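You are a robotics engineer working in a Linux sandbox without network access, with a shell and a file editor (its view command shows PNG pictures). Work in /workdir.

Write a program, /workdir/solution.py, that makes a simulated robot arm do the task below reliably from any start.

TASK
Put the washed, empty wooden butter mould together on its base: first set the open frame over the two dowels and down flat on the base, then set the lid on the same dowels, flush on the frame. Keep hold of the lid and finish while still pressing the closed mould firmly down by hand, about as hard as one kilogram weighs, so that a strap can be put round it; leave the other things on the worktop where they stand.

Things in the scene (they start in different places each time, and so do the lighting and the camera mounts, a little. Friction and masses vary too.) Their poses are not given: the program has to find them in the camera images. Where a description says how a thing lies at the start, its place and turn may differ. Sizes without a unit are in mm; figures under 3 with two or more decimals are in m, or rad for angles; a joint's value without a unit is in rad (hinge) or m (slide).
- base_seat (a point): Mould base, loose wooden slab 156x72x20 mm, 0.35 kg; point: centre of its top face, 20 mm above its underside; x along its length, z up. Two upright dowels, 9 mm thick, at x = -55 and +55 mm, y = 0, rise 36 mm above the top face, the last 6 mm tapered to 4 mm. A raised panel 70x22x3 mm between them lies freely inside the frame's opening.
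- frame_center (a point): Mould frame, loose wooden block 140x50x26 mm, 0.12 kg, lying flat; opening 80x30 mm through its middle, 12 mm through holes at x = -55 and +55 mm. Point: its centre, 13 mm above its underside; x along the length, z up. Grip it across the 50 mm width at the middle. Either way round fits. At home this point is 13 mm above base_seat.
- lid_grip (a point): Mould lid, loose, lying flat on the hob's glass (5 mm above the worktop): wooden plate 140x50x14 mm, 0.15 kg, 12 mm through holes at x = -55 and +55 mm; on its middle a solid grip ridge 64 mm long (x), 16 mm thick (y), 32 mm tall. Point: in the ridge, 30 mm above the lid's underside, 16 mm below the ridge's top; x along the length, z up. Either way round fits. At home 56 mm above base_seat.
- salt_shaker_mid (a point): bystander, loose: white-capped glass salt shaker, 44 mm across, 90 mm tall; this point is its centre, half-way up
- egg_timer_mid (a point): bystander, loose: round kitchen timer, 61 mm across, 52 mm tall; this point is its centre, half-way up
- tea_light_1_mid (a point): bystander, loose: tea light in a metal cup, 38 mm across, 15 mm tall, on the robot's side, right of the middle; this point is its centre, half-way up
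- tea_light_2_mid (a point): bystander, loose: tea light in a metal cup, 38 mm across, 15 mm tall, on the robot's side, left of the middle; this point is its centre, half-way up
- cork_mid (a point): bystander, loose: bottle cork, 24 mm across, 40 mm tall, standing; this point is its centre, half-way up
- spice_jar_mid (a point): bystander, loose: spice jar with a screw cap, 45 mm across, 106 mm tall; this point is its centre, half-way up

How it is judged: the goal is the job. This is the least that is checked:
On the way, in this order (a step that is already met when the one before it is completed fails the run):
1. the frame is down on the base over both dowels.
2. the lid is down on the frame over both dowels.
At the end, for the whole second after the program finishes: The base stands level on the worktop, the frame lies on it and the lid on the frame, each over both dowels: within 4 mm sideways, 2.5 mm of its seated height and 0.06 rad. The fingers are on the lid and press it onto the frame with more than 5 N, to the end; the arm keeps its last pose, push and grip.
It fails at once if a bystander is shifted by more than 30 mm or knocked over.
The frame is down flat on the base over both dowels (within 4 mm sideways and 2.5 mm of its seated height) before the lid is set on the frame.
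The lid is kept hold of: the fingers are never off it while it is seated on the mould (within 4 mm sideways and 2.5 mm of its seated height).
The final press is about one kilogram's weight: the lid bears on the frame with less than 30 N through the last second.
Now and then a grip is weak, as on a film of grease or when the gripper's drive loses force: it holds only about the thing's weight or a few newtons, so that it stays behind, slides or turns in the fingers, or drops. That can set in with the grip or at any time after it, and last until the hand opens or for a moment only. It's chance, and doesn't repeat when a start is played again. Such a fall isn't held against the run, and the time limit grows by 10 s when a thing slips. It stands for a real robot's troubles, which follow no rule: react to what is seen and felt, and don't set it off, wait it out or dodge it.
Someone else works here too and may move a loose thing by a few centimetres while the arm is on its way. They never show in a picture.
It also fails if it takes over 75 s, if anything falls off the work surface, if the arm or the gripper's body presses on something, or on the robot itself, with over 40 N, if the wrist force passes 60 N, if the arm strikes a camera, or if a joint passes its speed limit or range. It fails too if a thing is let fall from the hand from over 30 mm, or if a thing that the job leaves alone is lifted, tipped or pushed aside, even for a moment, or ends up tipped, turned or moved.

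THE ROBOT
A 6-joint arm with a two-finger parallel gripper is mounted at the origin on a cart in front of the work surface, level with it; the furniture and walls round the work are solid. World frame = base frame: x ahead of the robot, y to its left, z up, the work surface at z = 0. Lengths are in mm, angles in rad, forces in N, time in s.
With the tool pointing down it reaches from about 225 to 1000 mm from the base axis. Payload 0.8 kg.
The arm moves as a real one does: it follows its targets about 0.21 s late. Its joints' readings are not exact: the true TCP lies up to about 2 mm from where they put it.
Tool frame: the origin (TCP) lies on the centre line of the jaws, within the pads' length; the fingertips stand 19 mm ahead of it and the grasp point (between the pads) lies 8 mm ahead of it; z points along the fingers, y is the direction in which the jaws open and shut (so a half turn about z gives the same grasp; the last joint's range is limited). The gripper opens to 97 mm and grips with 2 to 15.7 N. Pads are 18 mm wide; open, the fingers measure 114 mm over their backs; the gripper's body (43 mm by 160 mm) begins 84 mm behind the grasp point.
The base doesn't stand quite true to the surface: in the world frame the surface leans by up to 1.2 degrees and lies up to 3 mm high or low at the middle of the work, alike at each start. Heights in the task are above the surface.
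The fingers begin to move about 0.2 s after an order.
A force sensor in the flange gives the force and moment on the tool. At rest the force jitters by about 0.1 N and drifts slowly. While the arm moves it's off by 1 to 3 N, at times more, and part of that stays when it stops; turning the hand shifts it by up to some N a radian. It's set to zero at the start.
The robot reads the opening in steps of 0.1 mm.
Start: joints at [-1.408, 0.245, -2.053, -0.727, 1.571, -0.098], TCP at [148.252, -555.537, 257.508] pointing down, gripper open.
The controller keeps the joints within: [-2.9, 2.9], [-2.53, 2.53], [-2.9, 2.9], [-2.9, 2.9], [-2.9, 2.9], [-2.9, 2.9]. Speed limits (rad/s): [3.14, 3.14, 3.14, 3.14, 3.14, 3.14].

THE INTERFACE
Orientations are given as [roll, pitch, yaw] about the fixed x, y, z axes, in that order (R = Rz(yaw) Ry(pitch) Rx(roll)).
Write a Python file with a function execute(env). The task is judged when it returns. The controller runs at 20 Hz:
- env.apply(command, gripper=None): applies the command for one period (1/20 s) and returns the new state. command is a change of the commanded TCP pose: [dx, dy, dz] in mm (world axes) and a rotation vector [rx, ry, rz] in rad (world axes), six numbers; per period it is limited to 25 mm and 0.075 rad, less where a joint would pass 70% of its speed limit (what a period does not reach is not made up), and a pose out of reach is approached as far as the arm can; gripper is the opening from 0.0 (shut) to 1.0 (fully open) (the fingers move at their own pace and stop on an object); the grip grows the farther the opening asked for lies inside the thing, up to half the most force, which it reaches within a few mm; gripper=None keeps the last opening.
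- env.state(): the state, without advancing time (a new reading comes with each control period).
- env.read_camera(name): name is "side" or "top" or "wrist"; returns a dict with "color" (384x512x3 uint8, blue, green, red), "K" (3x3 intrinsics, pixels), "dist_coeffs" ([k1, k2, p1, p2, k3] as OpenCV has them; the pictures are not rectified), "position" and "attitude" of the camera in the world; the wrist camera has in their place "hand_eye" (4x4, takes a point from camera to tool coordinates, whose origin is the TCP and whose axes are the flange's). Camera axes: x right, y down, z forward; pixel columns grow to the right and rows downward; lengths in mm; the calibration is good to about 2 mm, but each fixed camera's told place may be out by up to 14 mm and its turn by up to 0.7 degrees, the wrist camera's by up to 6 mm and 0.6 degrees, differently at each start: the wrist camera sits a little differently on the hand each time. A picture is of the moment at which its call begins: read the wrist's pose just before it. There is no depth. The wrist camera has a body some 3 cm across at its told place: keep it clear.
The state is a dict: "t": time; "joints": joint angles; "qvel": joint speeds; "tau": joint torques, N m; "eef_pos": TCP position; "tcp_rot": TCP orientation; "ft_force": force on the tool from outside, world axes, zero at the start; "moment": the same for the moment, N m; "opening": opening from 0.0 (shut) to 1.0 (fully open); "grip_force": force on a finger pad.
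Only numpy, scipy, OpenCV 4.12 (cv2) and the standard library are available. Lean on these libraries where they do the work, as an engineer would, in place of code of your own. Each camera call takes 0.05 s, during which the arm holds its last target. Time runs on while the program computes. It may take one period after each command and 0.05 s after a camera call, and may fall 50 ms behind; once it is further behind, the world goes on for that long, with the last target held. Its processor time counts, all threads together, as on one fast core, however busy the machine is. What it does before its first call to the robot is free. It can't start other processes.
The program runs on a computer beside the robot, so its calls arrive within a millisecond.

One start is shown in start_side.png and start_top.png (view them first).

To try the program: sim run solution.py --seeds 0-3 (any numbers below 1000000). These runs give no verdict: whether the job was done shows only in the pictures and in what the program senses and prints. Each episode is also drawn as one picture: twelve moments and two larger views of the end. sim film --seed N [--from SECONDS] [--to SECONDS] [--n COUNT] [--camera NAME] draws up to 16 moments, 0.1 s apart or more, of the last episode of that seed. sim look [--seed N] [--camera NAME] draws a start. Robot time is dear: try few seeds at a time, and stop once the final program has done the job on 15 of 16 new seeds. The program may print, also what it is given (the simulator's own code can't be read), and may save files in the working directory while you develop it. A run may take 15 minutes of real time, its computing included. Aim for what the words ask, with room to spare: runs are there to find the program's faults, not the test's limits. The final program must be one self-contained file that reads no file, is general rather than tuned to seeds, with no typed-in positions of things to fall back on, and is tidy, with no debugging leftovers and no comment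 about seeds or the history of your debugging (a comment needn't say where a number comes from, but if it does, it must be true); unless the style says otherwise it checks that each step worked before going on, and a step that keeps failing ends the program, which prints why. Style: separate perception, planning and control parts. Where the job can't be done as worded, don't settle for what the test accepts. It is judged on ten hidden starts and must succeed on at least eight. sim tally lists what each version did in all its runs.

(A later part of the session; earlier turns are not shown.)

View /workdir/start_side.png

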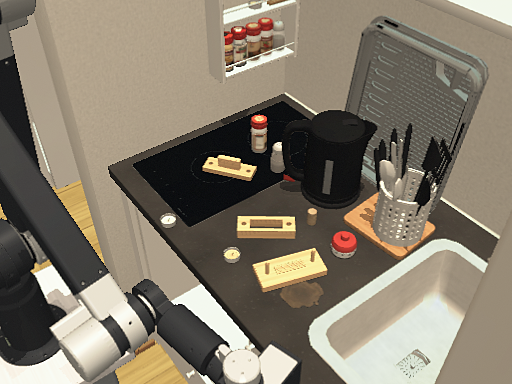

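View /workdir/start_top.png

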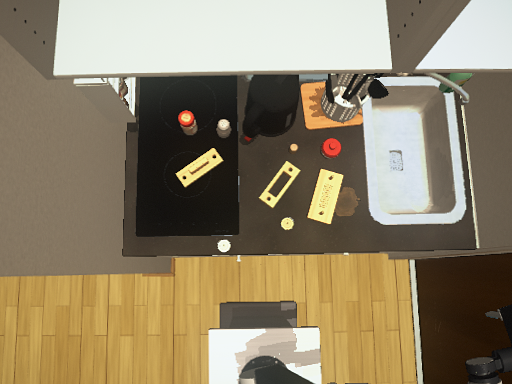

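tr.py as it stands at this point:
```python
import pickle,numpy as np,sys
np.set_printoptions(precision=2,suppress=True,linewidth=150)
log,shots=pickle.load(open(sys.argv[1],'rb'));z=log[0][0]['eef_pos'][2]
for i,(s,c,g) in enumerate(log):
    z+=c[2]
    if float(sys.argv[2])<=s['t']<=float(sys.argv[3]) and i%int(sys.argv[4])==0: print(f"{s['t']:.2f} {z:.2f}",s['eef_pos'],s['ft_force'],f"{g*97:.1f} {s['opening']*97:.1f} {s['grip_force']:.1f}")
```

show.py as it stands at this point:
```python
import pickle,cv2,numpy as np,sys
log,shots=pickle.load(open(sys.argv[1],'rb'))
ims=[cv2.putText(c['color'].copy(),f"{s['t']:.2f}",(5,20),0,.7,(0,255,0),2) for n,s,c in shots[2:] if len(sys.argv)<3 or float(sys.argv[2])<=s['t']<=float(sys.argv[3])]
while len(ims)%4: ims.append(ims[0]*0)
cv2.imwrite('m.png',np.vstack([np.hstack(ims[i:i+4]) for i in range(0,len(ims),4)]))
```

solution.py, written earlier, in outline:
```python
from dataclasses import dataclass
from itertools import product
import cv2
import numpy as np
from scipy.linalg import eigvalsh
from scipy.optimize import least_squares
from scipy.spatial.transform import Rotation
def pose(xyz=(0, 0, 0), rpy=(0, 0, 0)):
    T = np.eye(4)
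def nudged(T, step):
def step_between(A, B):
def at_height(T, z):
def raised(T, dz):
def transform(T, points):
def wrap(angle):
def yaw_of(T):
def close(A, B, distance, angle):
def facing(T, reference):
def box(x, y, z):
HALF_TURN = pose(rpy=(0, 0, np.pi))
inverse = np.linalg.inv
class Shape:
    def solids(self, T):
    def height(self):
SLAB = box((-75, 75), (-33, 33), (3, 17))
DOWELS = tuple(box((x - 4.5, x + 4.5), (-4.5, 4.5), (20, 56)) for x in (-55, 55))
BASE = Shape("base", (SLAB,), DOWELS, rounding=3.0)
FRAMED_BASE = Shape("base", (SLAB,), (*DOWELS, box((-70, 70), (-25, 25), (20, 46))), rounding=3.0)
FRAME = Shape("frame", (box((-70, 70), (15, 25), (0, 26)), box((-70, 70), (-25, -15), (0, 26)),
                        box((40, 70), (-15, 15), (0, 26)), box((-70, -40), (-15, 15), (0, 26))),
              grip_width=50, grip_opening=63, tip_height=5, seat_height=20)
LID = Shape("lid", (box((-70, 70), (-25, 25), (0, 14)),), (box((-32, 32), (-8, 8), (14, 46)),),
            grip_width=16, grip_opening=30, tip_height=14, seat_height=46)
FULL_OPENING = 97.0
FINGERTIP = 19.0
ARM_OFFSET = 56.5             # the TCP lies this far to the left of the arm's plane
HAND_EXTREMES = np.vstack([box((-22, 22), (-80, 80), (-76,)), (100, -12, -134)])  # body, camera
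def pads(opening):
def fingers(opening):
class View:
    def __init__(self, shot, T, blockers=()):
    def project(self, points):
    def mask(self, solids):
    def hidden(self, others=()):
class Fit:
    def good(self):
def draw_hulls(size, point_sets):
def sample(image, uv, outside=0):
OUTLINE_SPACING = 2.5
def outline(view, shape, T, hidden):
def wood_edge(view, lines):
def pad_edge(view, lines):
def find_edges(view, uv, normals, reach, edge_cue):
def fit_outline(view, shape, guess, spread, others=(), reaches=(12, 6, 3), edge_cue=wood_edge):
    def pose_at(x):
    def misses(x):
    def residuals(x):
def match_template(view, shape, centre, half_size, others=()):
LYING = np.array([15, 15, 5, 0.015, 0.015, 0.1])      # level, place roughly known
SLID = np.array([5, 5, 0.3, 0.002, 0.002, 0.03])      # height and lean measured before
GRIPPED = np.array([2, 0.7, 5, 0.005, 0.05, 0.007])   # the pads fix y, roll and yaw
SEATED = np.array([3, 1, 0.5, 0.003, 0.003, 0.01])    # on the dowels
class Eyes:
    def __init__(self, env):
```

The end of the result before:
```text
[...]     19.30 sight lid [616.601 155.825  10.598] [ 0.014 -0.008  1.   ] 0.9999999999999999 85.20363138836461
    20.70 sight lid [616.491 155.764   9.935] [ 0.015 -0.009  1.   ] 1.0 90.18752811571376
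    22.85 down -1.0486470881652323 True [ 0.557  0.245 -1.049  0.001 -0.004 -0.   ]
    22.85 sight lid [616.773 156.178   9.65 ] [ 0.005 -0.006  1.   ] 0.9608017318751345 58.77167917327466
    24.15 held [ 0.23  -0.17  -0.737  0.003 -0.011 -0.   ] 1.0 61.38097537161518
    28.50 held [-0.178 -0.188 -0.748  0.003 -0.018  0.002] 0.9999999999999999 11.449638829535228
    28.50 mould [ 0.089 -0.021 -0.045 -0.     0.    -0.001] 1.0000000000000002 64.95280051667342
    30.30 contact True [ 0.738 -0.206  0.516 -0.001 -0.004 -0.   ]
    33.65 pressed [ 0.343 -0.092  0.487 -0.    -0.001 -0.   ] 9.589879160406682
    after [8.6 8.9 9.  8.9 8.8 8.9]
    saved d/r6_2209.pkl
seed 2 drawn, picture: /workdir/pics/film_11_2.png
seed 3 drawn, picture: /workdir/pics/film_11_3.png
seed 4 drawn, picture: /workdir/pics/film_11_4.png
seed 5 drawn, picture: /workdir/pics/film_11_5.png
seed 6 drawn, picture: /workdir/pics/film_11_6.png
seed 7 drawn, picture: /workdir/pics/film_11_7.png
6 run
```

```bash
cd /workdir; python3 tr.py d/r7_2172.pkl 31.8 41.5 3; python3 tr.py d/r6_2209.pkl 29.8 35 3; python3 - <<'E'
import pickle,cv2,numpy as np
from solution import *
o=[]
for f in('d/r2_2170.pkl','d/r5_2201.pkl'):
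    log,shots=pickle.load(open(f,'rb'));c=shots[1][2];v=View(c,np.eye(4))
    o.append(np.hstack([cv2.resize(x[70:270,150:420],None,fx=3,fy=3,interpolation=0) for x in(v.image,cv2.cvtColor((v.wood*np.clip(v.red*4-1,0,1)*255).astype('u1'),8))]))
    print(v.image[165,395],v.image[200,385])
cv2.imwrite('m2.png',np.vstack(o))
E
python3 show.py d/r7_2172.pkl 0 33
```

View /workdir/m2.png

View /workdir/m.png

```text
31.80 81.15 [ 456.01 -135.1    83.96] [ 2.57 -0.79 -1.87] 0.0 16.1 7.9
31.95 79.80 [ 456.07 -135.12   82.48] [ 3.3  -0.76 -2.21] 0.0 16.1 7.9
32.10 78.45 [ 456.07 -135.13   81.11] [ 2.9  -1.25 -1.94] 0.0 16.1 7.9
32.25 77.10 [ 456.56 -135.34   80.35] [0.61 0.45 7.43] 0.0 16.1 7.9
32.40 79.47 [ 457.   -135.53   80.31] [-0.56 -0.02 10.09] 0.0 16.1 8.1
32.55 79.58 [ 456.99 -135.53   80.31] [-0.26  0.2   9.93] 0.0 16.1 8.1
32.70 79.69 [ 456.99 -135.52   80.31] [-0.25  0.04  9.93] 0.0 16.1 8.1
32.85 79.69 [ 456.99 -135.53   80.31] [-0.44  0.18  9.85] 0.0 16.1 8.1
33.00 79.69 [ 456.99 -135.53   80.31] [-0.5   0.2  10.04] 0.0 16.1 8.1
33.15 79.80 [ 456.99 -135.53   80.31] [-0.01  0.05 10.67] 0.0 16.1 8.1
33.30 79.97 [ 457.   -135.53   80.31] [ 0.31  0.05 10.6 ] 0.0 16.1 8.1
33.45 80.15 [ 456.99 -135.52   80.31] [ 0.32 -0.03 11.34] 0.0 16.1 8.1
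33.60 80.38 [ 456.99 -135.53   80.3 ] [ 0.82 -0.17 12.16] 0.0 16.1 8.1
33.75 80.69 [ 456.99 -135.52   80.3 ] [ 1.09 -0.54 12.66] 0.0 16.1 8.2
33.90 81.05 [ 456.99 -135.52   80.29] [ 1.8  -0.49 13.17] 0.0 16.1 8.3
34.05 81.50 [ 456.98 -135.52   80.29] [ 2.4  -0.91 15.01] 0.0 16.1 8.3
34.20 81.83 [ 456.85 -135.46   80.32] [ 6.22 -1.87  8.93] 0.0 16.1 8.0
34.35 81.79 [ 456.6  -135.36   80.32] [ 5.79 -1.65  7.69] 0.0 16.1 7.9
34.50 81.67 [ 456.56 -135.34   80.32] [ 5.61 -1.71  7.33] 0.0 16.1 7.9
34.65 81.63 [ 456.56 -135.35   80.32] [ 5.83 -2.03  7.46] 0.0 16.1 7.9
34.80 81.63 [ 456.56 -135.35   80.32] [ 5.89 -1.65  7.35] 0.0 16.1 7.9
34.95 81.58 [ 456.56 -135.34   80.32] [ 5.59 -1.73  7.28] 0.0 16.1 7.9
35.10 81.45 [ 456.56 -135.34   80.32] [ 5.39 -1.88  7.29] 0.0 16.1 7.9
35.25 81.32 [ 456.56 -135.35   80.32] [ 5.7  -1.65  7.38] 0.0 16.1 7.9
35.40 81.19 [ 456.56 -135.35   80.32] [ 5.41 -1.68  7.29] 0.0 16.1 7.9
35.55 81.06 [ 456.56 -135.34   80.32] [ 5.71 -2.02  7.28] 0.0 16.1 7.9
35.70 80.92 [ 456.56 -135.34   80.32] [ 5.62 -1.92  7.36] 0.0 16.1 7.9
35.85 80.78 [ 456.56 -135.34   80.32] [ 5.9  -1.79  7.29] 0.0 16.1 7.9
36.00 80.64 [ 456.56 -135.34   80.32] [ 5.6  -1.89  7.24] 0.0 16.1 7.9
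36.15 80.50 [ 456.56 -135.34   80.32] [ 5.51 -1.72  7.36] 0.0 16.1 7.9
36.30 80.37 [ 456.56 -135.34   80.32] [ 5.61 -1.76  7.15] 0.0 16.1 7.9
36.45 80.23 [ 456.56 -135.34   80.33] [ 5.54 -1.66  6.95] 0.0 16.1 7.9
36.60 80.04 [ 456.56 -135.35   80.32] [ 5.35 -1.68  6.69] 0.0 16.1 7.9
36.75 79.81 [ 456.56 -135.34   80.32] [ 5.18 -1.37  5.8 ] 0.0 16.1 7.9
36.90 79.53 [ 456.56 -135.34   80.33] [ 4.58 -1.46  5.04] 0.0 16.1 7.9
37.05 79.16 [ 456.57 -135.35   80.34] [ 4.46 -1.46  4.78] 0.0 16.1 7.9
37.20 78.78 [ 456.56 -135.34   80.33] [ 4.34 -1.21  4.59] 0.0 16.1 7.9
37.35 78.39 [ 456.56 -135.34   80.33] [ 4.32 -1.14  4.79] 0.0 16.1 7.9
37.50 78.01 [ 456.57 -135.35   80.33] [ 4.57 -1.27  4.94] 0.0 16.1 7.9
37.65 78.15 [ 456.7 -135.4   80.3] [-0.59  0.57 12.98] 0.0 16.1 8.1
37.80 78.59 [ 456.7  -135.4    80.29] [-1.22  0.69 14.3 ] 0.0 16.1 8.1
37.95 79.08 [ 456.7  -135.41   80.29] [-1.5   0.77 14.22] 0.0 16.1 8.1
38.10 79.57 [ 456.71 -135.41   80.3 ] [-1.3   0.91 14.32] 0.0 16.1 8.1
38.25 80.05 [ 456.71 -135.41   80.29] [-1.34  1.03 14.29] 0.0 16.1 8.1
38.40 80.61 [ 456.71 -135.41   80.29] [-0.84  0.45 16.16] 0.0 16.1 8.2
38.55 81.33 [ 456.7  -135.4    80.27] [ 0.26  0.15 17.73] 0.0 16.1 8.2
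38.70 82.19 [ 456.68 -135.39   80.29] [ 6.36 -2.27 11.16] 0.0 16.1 8.2
38.85 82.33 [ 456.26 -135.22   80.31] [ 5.99 -2.22  8.17] 0.0 16.1 7.9
39.00 82.25 [ 456.   -135.1    80.31] [ 5.72 -1.92  7.22] 0.0 16.1 7.9
39.15 82.10 [ 455.98 -135.09   80.31] [ 5.78 -1.94  7.17] 0.0 16.1 7.8
39.30 81.96 [ 455.97 -135.1    80.31] [ 5.83 -1.7   7.18] 0.0 16.1 7.8
39.45 81.82 [ 455.97 -135.09   80.3 ] [ 5.9  -1.83  7.17] 0.0 16.1 7.8
39.60 81.68 [ 455.98 -135.1    80.31] [ 5.77 -1.91  7.44] 0.0 16.1 7.8
39.75 81.55 [ 455.98 -135.09   80.31] [ 5.79 -1.81  7.14] 0.0 16.1 7.8
39.90 81.40 [ 455.97 -135.09   80.31] [ 5.75 -1.83  7.46] 0.0 16.1 7.8
40.05 81.27 [ 455.98 -135.09   80.31] [ 5.84 -1.9   7.3 ] 0.0 16.1 7.8
40.20 81.14 [ 455.97 -135.09   80.31] [ 5.77 -1.88  7.28] 0.0 16.1 7.8
40.35 80.99 [ 455.98 -135.09   80.3 ] [ 5.75 -1.98  7.15] 0.0 16.1 7.8
40.50 80.86 [ 455.98 -135.09   80.31] [ 5.92 -1.98  7.53] 0.0 16.1 7.8
40.65 80.73 [ 455.98 -135.09   80.31] [ 5.85 -1.99  7.48] 0.0 16.1 7.8
40.80 80.58 [ 455.98 -135.1    80.31] [ 5.37 -1.83  6.7 ] 0.0 16.1 7.8
40.95 80.38 [ 455.98 -135.09   80.31] [ 5.13 -1.84  6.14] 0.0 16.1 7.8
41.10 80.13 [ 455.97 -135.1    80.31] [ 4.81 -1.54  5.4 ] 0.0 16.1 7.8
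41.25 79.83 [ 455.98 -135.09   80.31] [ 4.7  -1.32  4.66] 0.0 16.1 7.8
41.40 83.61 [ 455.97 -135.09   80.32] [ 4.31 -1.2   3.79] 0.0 16.1 7.8
29.85 81.57 [493.75 -46.08  84.37] [-5.03  0.15 -0.84] 0.0 16.1 10.3
30.00 80.22 [493.82 -46.09  82.89] [-4.53  0.41 -0.45] 0.0 16.1 10.3
30.15 78.87 [493.86 -46.09  81.54] [-5.54  0.53  0.2 ] 0.0 16.1 10.1
30.30 80.39 [494.69 -46.25  81.26] [-7.29  0.18 10.55] 0.0 16.1 10.3
30.45 80.49 [494.83 -46.28  81.25] [-7.59  0.38 10.89] 0.0 16.1 10.7
30.60 80.61 [494.84 -46.28  81.25] [-7.94  0.57 10.94] 0.0 16.1 10.7
30.75 80.68 [494.84 -46.28  81.25] [-7.83  0.56 11.  ] 0.0 16.1 10.7
30.90 80.68 [494.83 -46.28  81.24] [-7.31  0.65 11.19] 0.0 16.1 10.8
31.05 80.83 [494.84 -46.28  81.24] [-7.2   0.38 11.46] 0.0 16.1 10.8
31.20 80.99 [494.83 -46.28  81.24] [-7.37  0.45 11.42] 0.0 16.1 10.8
31.35 81.17 [494.84 -46.28  81.24] [-6.5   0.37 11.8 ] 0.0 16.1 10.9
31.50 81.38 [494.83 -46.28  81.23] [-6.1   0.31 12.13] 0.0 16.1 11.1
31.65 81.62 [494.83 -46.28  81.22] [-5.45  0.1  12.57] 0.0 16.1 11.3
31.80 81.91 [494.82 -46.27  81.22] [-5.13  0.16 12.98] 0.0 16.1 11.5
31.95 82.23 [494.82 -46.27  81.21] [-4.57  0.14 13.52] 0.0 16.1 11.7
32.10 82.61 [494.81 -46.26  81.19] [-3.99 -0.08 14.24] 0.0 16.1 11.9
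32.25 82.83 [494.52 -46.18  81.23] [-2.45  0.47  9.97] 0.0 16.1 10.3
32.40 82.83 [494.34 -46.15  81.23] [-2.97  0.17  8.94] 0.0 16.1 9.9
32.55 82.77 [494.29 -46.14  81.23] [-2.7   0.48  8.63] 0.0 16.1 9.9
32.70 82.74 [494.3  -46.14  81.23] [-2.95  0.51  8.87] 0.0 16.1 9.9
32.85 82.74 [494.29 -46.14  81.23] [-2.67  0.44  8.94] 0.0 16.1 9.9
33.00 82.74 [494.3  -46.14  81.23] [-2.56  0.44  9.02] 0.0 16.1 9.9
33.15 82.74 [494.3  -46.14  81.23] [-2.84  0.5   8.86] 0.0 16.1 9.9
33.30 82.74 [494.3  -46.14  81.23] [-2.86  0.58  8.68] 0.0 16.1 9.9
33.45 82.74 [494.29 -46.14  81.23] [-2.56  0.53  8.6 ] 0.0 16.1 9.9
33.60 82.74 [494.3  -46.13  81.23] [-2.77  0.68  8.91] 0.0 16.1 9.9
[228 218 207] [228 225 218]
[211 200 196] [230 223 220]
Traceback (most recent call last):
  File "/workdir/tr.py", line 6, in <module>
    if float(sys.argv[2])<=s['t']<=float(sys.argv[3]) and i%int(sys.argv[4])==0: print(f"{s['t']:.2f} {z:.2f}",s['eef_pos'],s['ft_force'],f"{g*97:.1f} {s['opening']*97:.1f} {s['grip_force']:.1f}")
                                                                                                                                             ~^~~
TypeError: unsupported operand type(s) for *: 'NoneType' and 'int'
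```

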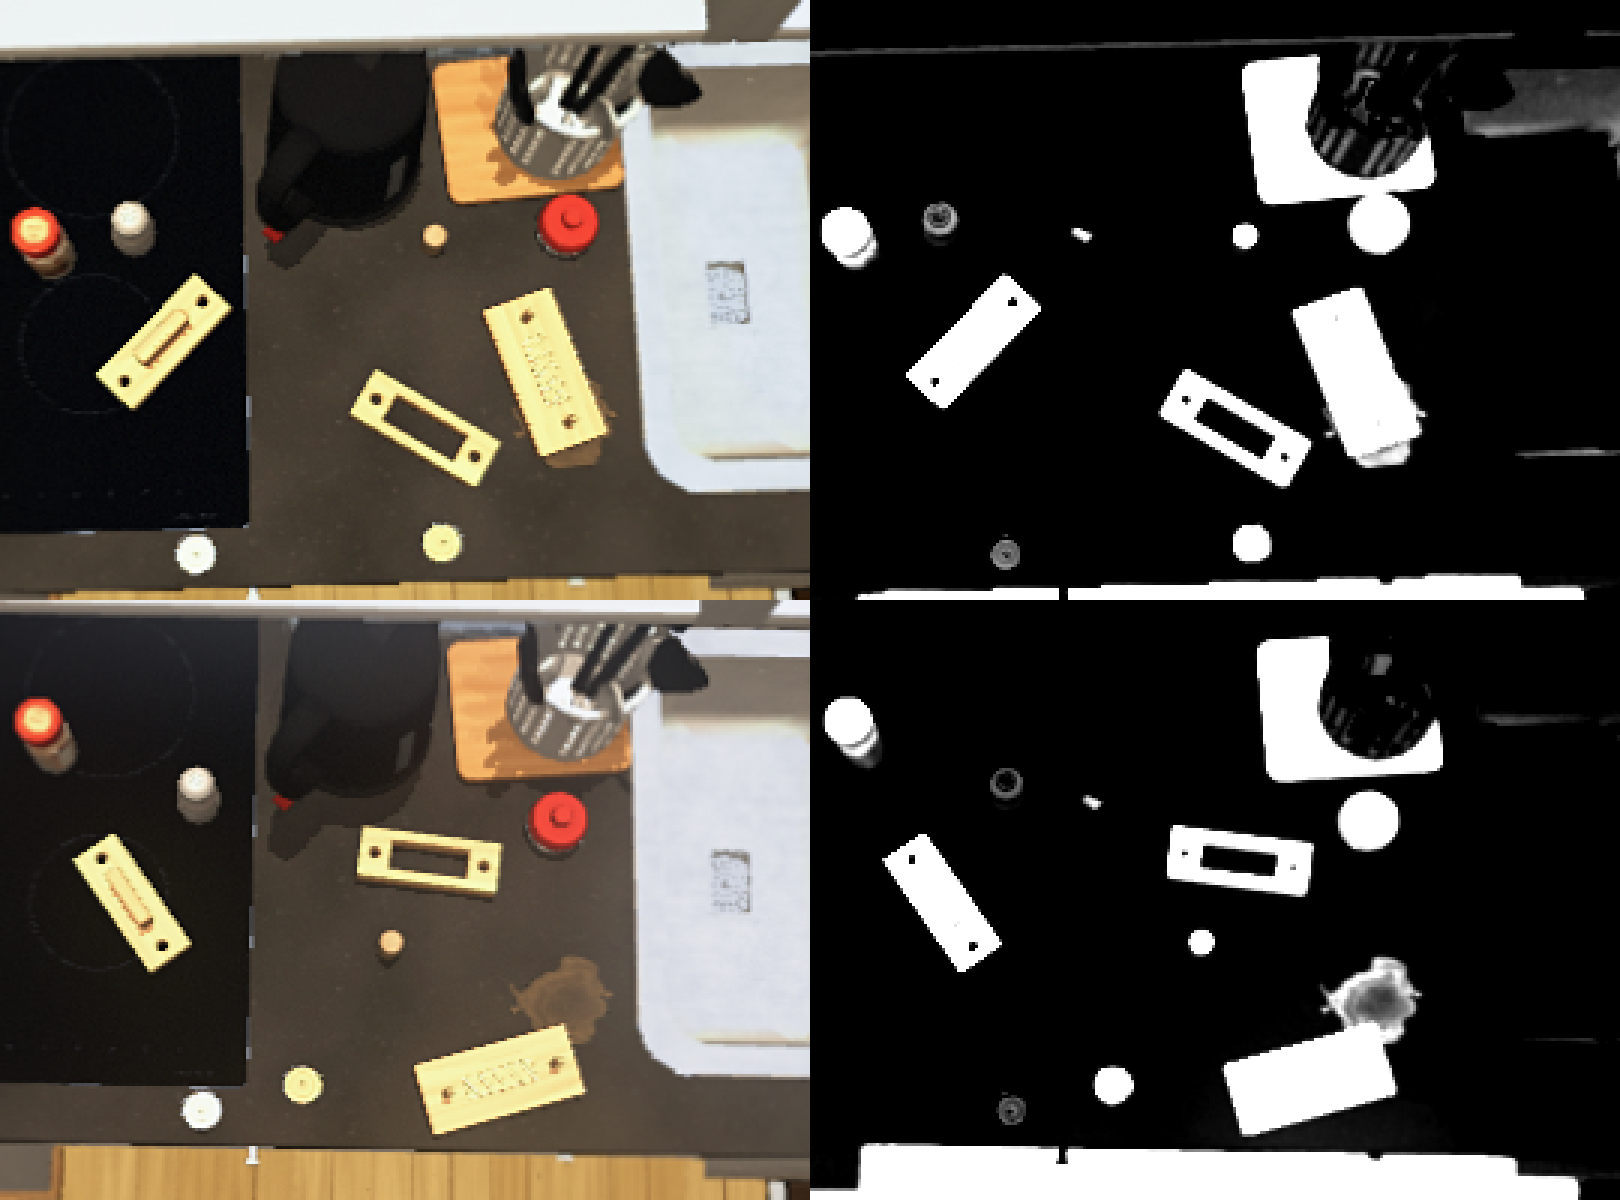

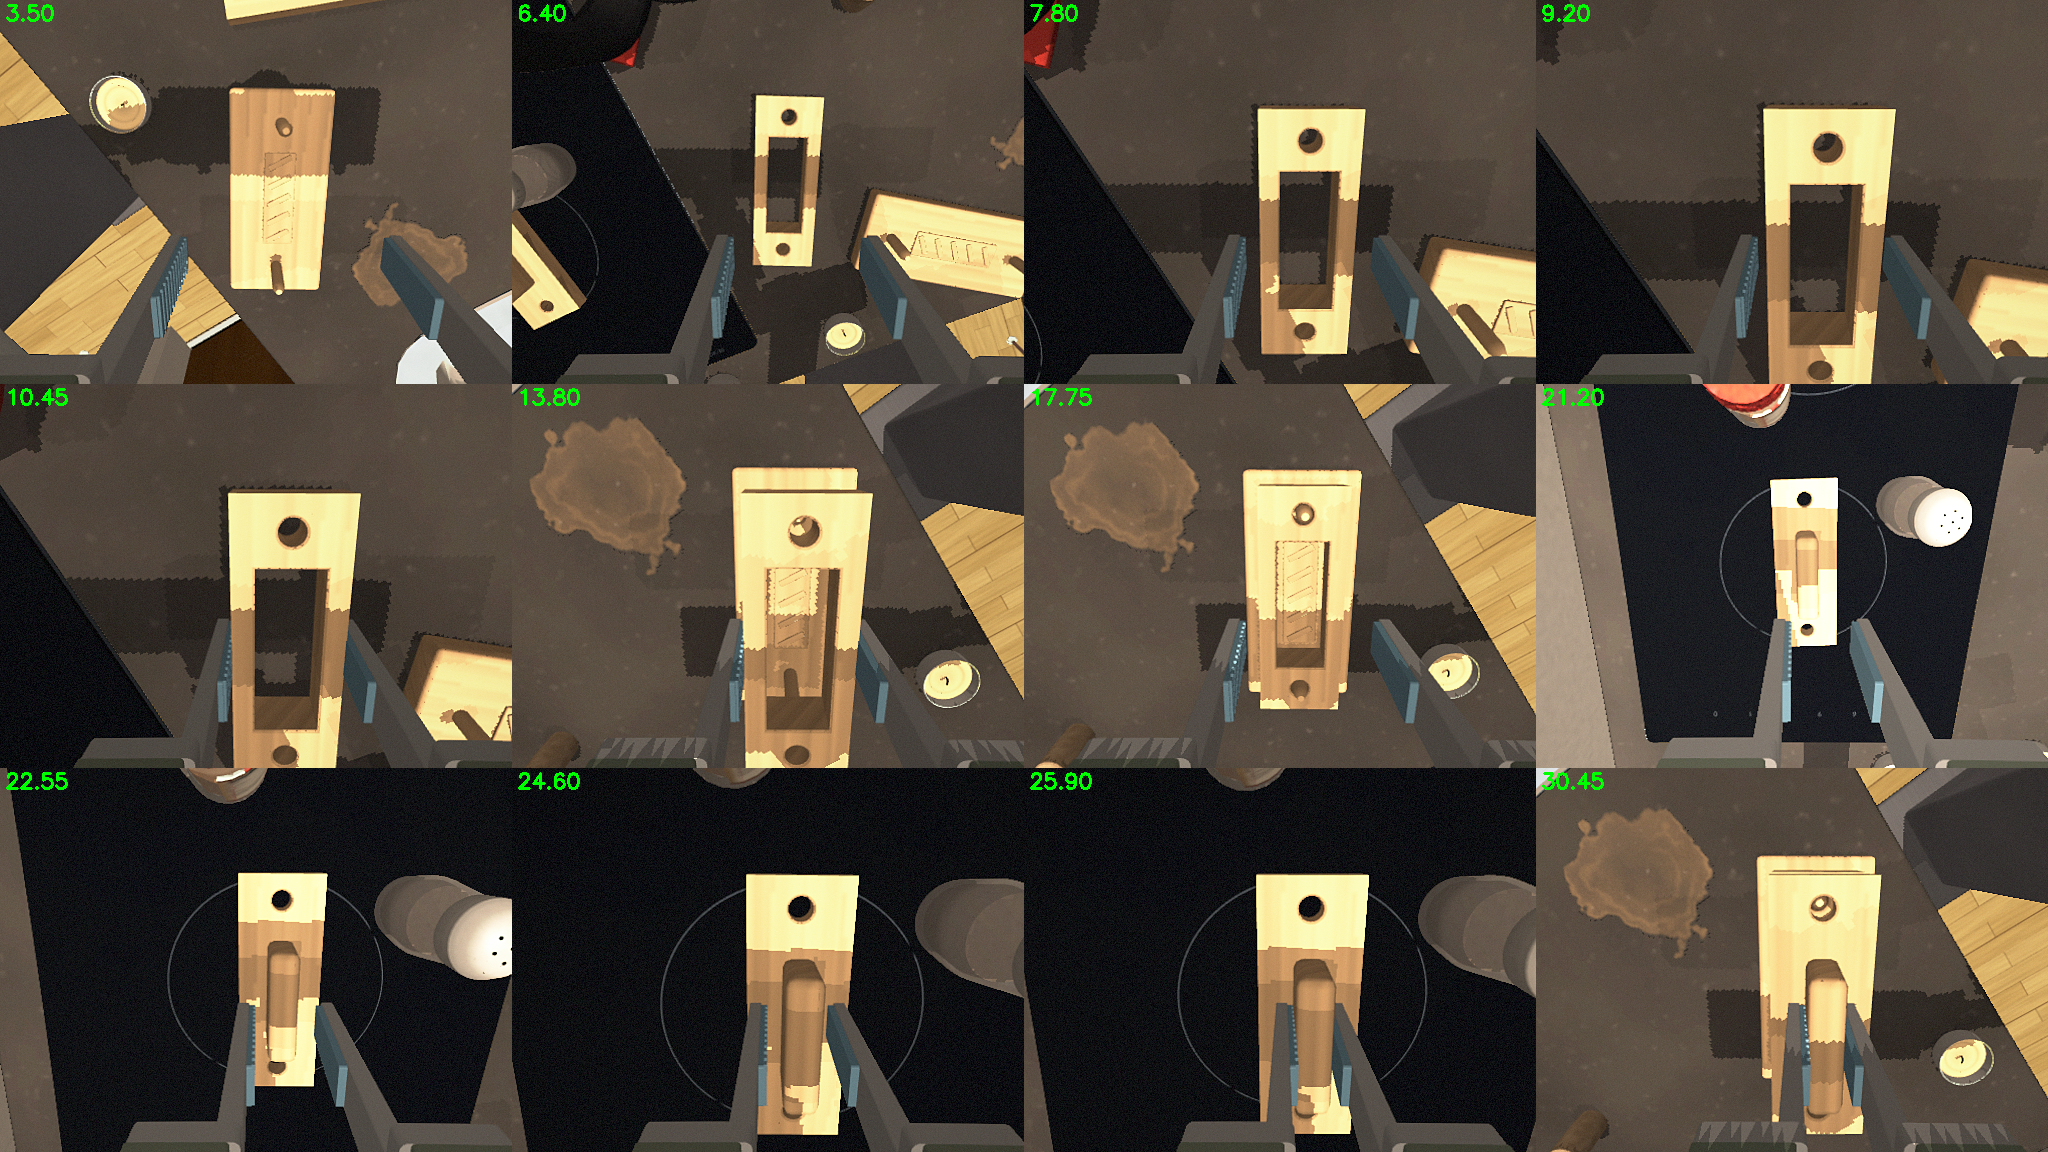

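```bash
cd /workdir; cp solution.py v2.py; cat > cap.py <<'E'
# replay recordings through a given version and capture its outline fits
import pickle,sys,importlib,io,contextlib,numpy as np
S=importlib.import_module(sys.argv[1]);out=[]
class Rep:
    def __init__(s,f): s.log,s.shots=pickle.load(open(f,'rb'));s.i=s.j=0
    def state(s): return s.shots[s.j][1] if s.j<len(s.shots) else s.log[s.i-1][0]
    def apply(s,c,g=None): s.i+=1;return s.log[s.i-1][0]
    def read_camera(s,n): s.j+=1;return s.shots[s.j-1][2]
vi=S.View.__init__
def init(self,shot,*a): vi(self,shot,*a);self.shot=shot
S.View.__init__=init;fo=S.fit_outline
def f(view,shape,guess,spread,others=(),**k):
    r=fo(view,shape,guess,spread,others,**k)
    if not k: out.append((cur,e.j-1,view.shot,view.T,view.blockers,[n for n in('BASE','FRAMED_BASE','FRAME','LID') if getattr(S,n) is shape][0],guess,spread,others,r.pose,r.share))
    return r
S.fit_outline=f
for cur in sys.argv[2:]:
    e=Rep(cur)
    try:
        with contextlib.redirect_stdout(io.StringIO()): S.execute(e)
    except IndexError: pass
pickle.dump(out,open('cap.pkl','wb'));print(len(out))
E
python3 cap.py v2 d/r3_2168.pkl d/r4_2169.pkl d/r7_2172.pkl d/r5_2201.pkl d/r6_2209.pkl
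python3 - <<'E'
import pickle,cv2,numpy as np
from solution import *
np.set_printoptions(precision=1,suppress=True)
log,shots=pickle.load(open('d/r7_2172.pkl','rb'))
a=[cv2.convertScaleAbs(cv2.resize(shots[i][2]['color'][320:],None,fx=3,fy=3,interpolation=cv2.INTER_CUBIC),alpha=2) for i in(2,4,11,12)]
im=shots[6][2]['color'];print(im[103:112,300].tolist(),im[250,310:335:2].tolist(),im[310:325:2,290].tolist(),shots[2][2]['K'],[shots[i][1]['opening']*97 for i in(2,4,11,12)])
cv2.imwrite('m.png',np.vstack(a))
o=[]
for r in pickle.load(open('cap.pkl','rb')):
    if r[-1]<.87 and r[5]=='FRAME' and r[1] in(5,6,7):
        v=View(r[2],r[3]);o.append(np.vstack([v.image[70:,200:400],cv2.cvtColor((v.wood[70:,200:400]*255).astype('u1'),8)]))
cv2.imwrite('m2.png',np.hstack(o))
E
```

View /workdir/m.png

View /workdir/m2.png

```text
81
[[31, 35, 39], [31, 37, 47], [41, 59, 78], [51, 75, 101], [44, 64, 88], [28, 41, 63], [127, 201, 223], [174, 253, 255], [162, 241, 249]] [[34, 31, 36], [34, 38, 52], [41, 64, 86], [45, 62, 81], [45, 64, 81], [42, 66, 87], [43, 63, 84], [78, 116, 154], [78, 120, 159], [77, 121, 161], [79, 120, 166], [80, 124, 166], [81, 126, 166]] [[26, 32, 34], [39, 58, 68], [47, 75, 97], [57, 78, 98], [45, 66, 90], [49, 69, 91], [48, 71, 93], [49, 71, 94]] [[344.7   0.  256.1]
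 [  0.  344.7 193.2]
 [  0.    0.    1. ]] [96.95579950289975, 63.03392709196354, 29.998073736536867, 16.074917149958573]
```

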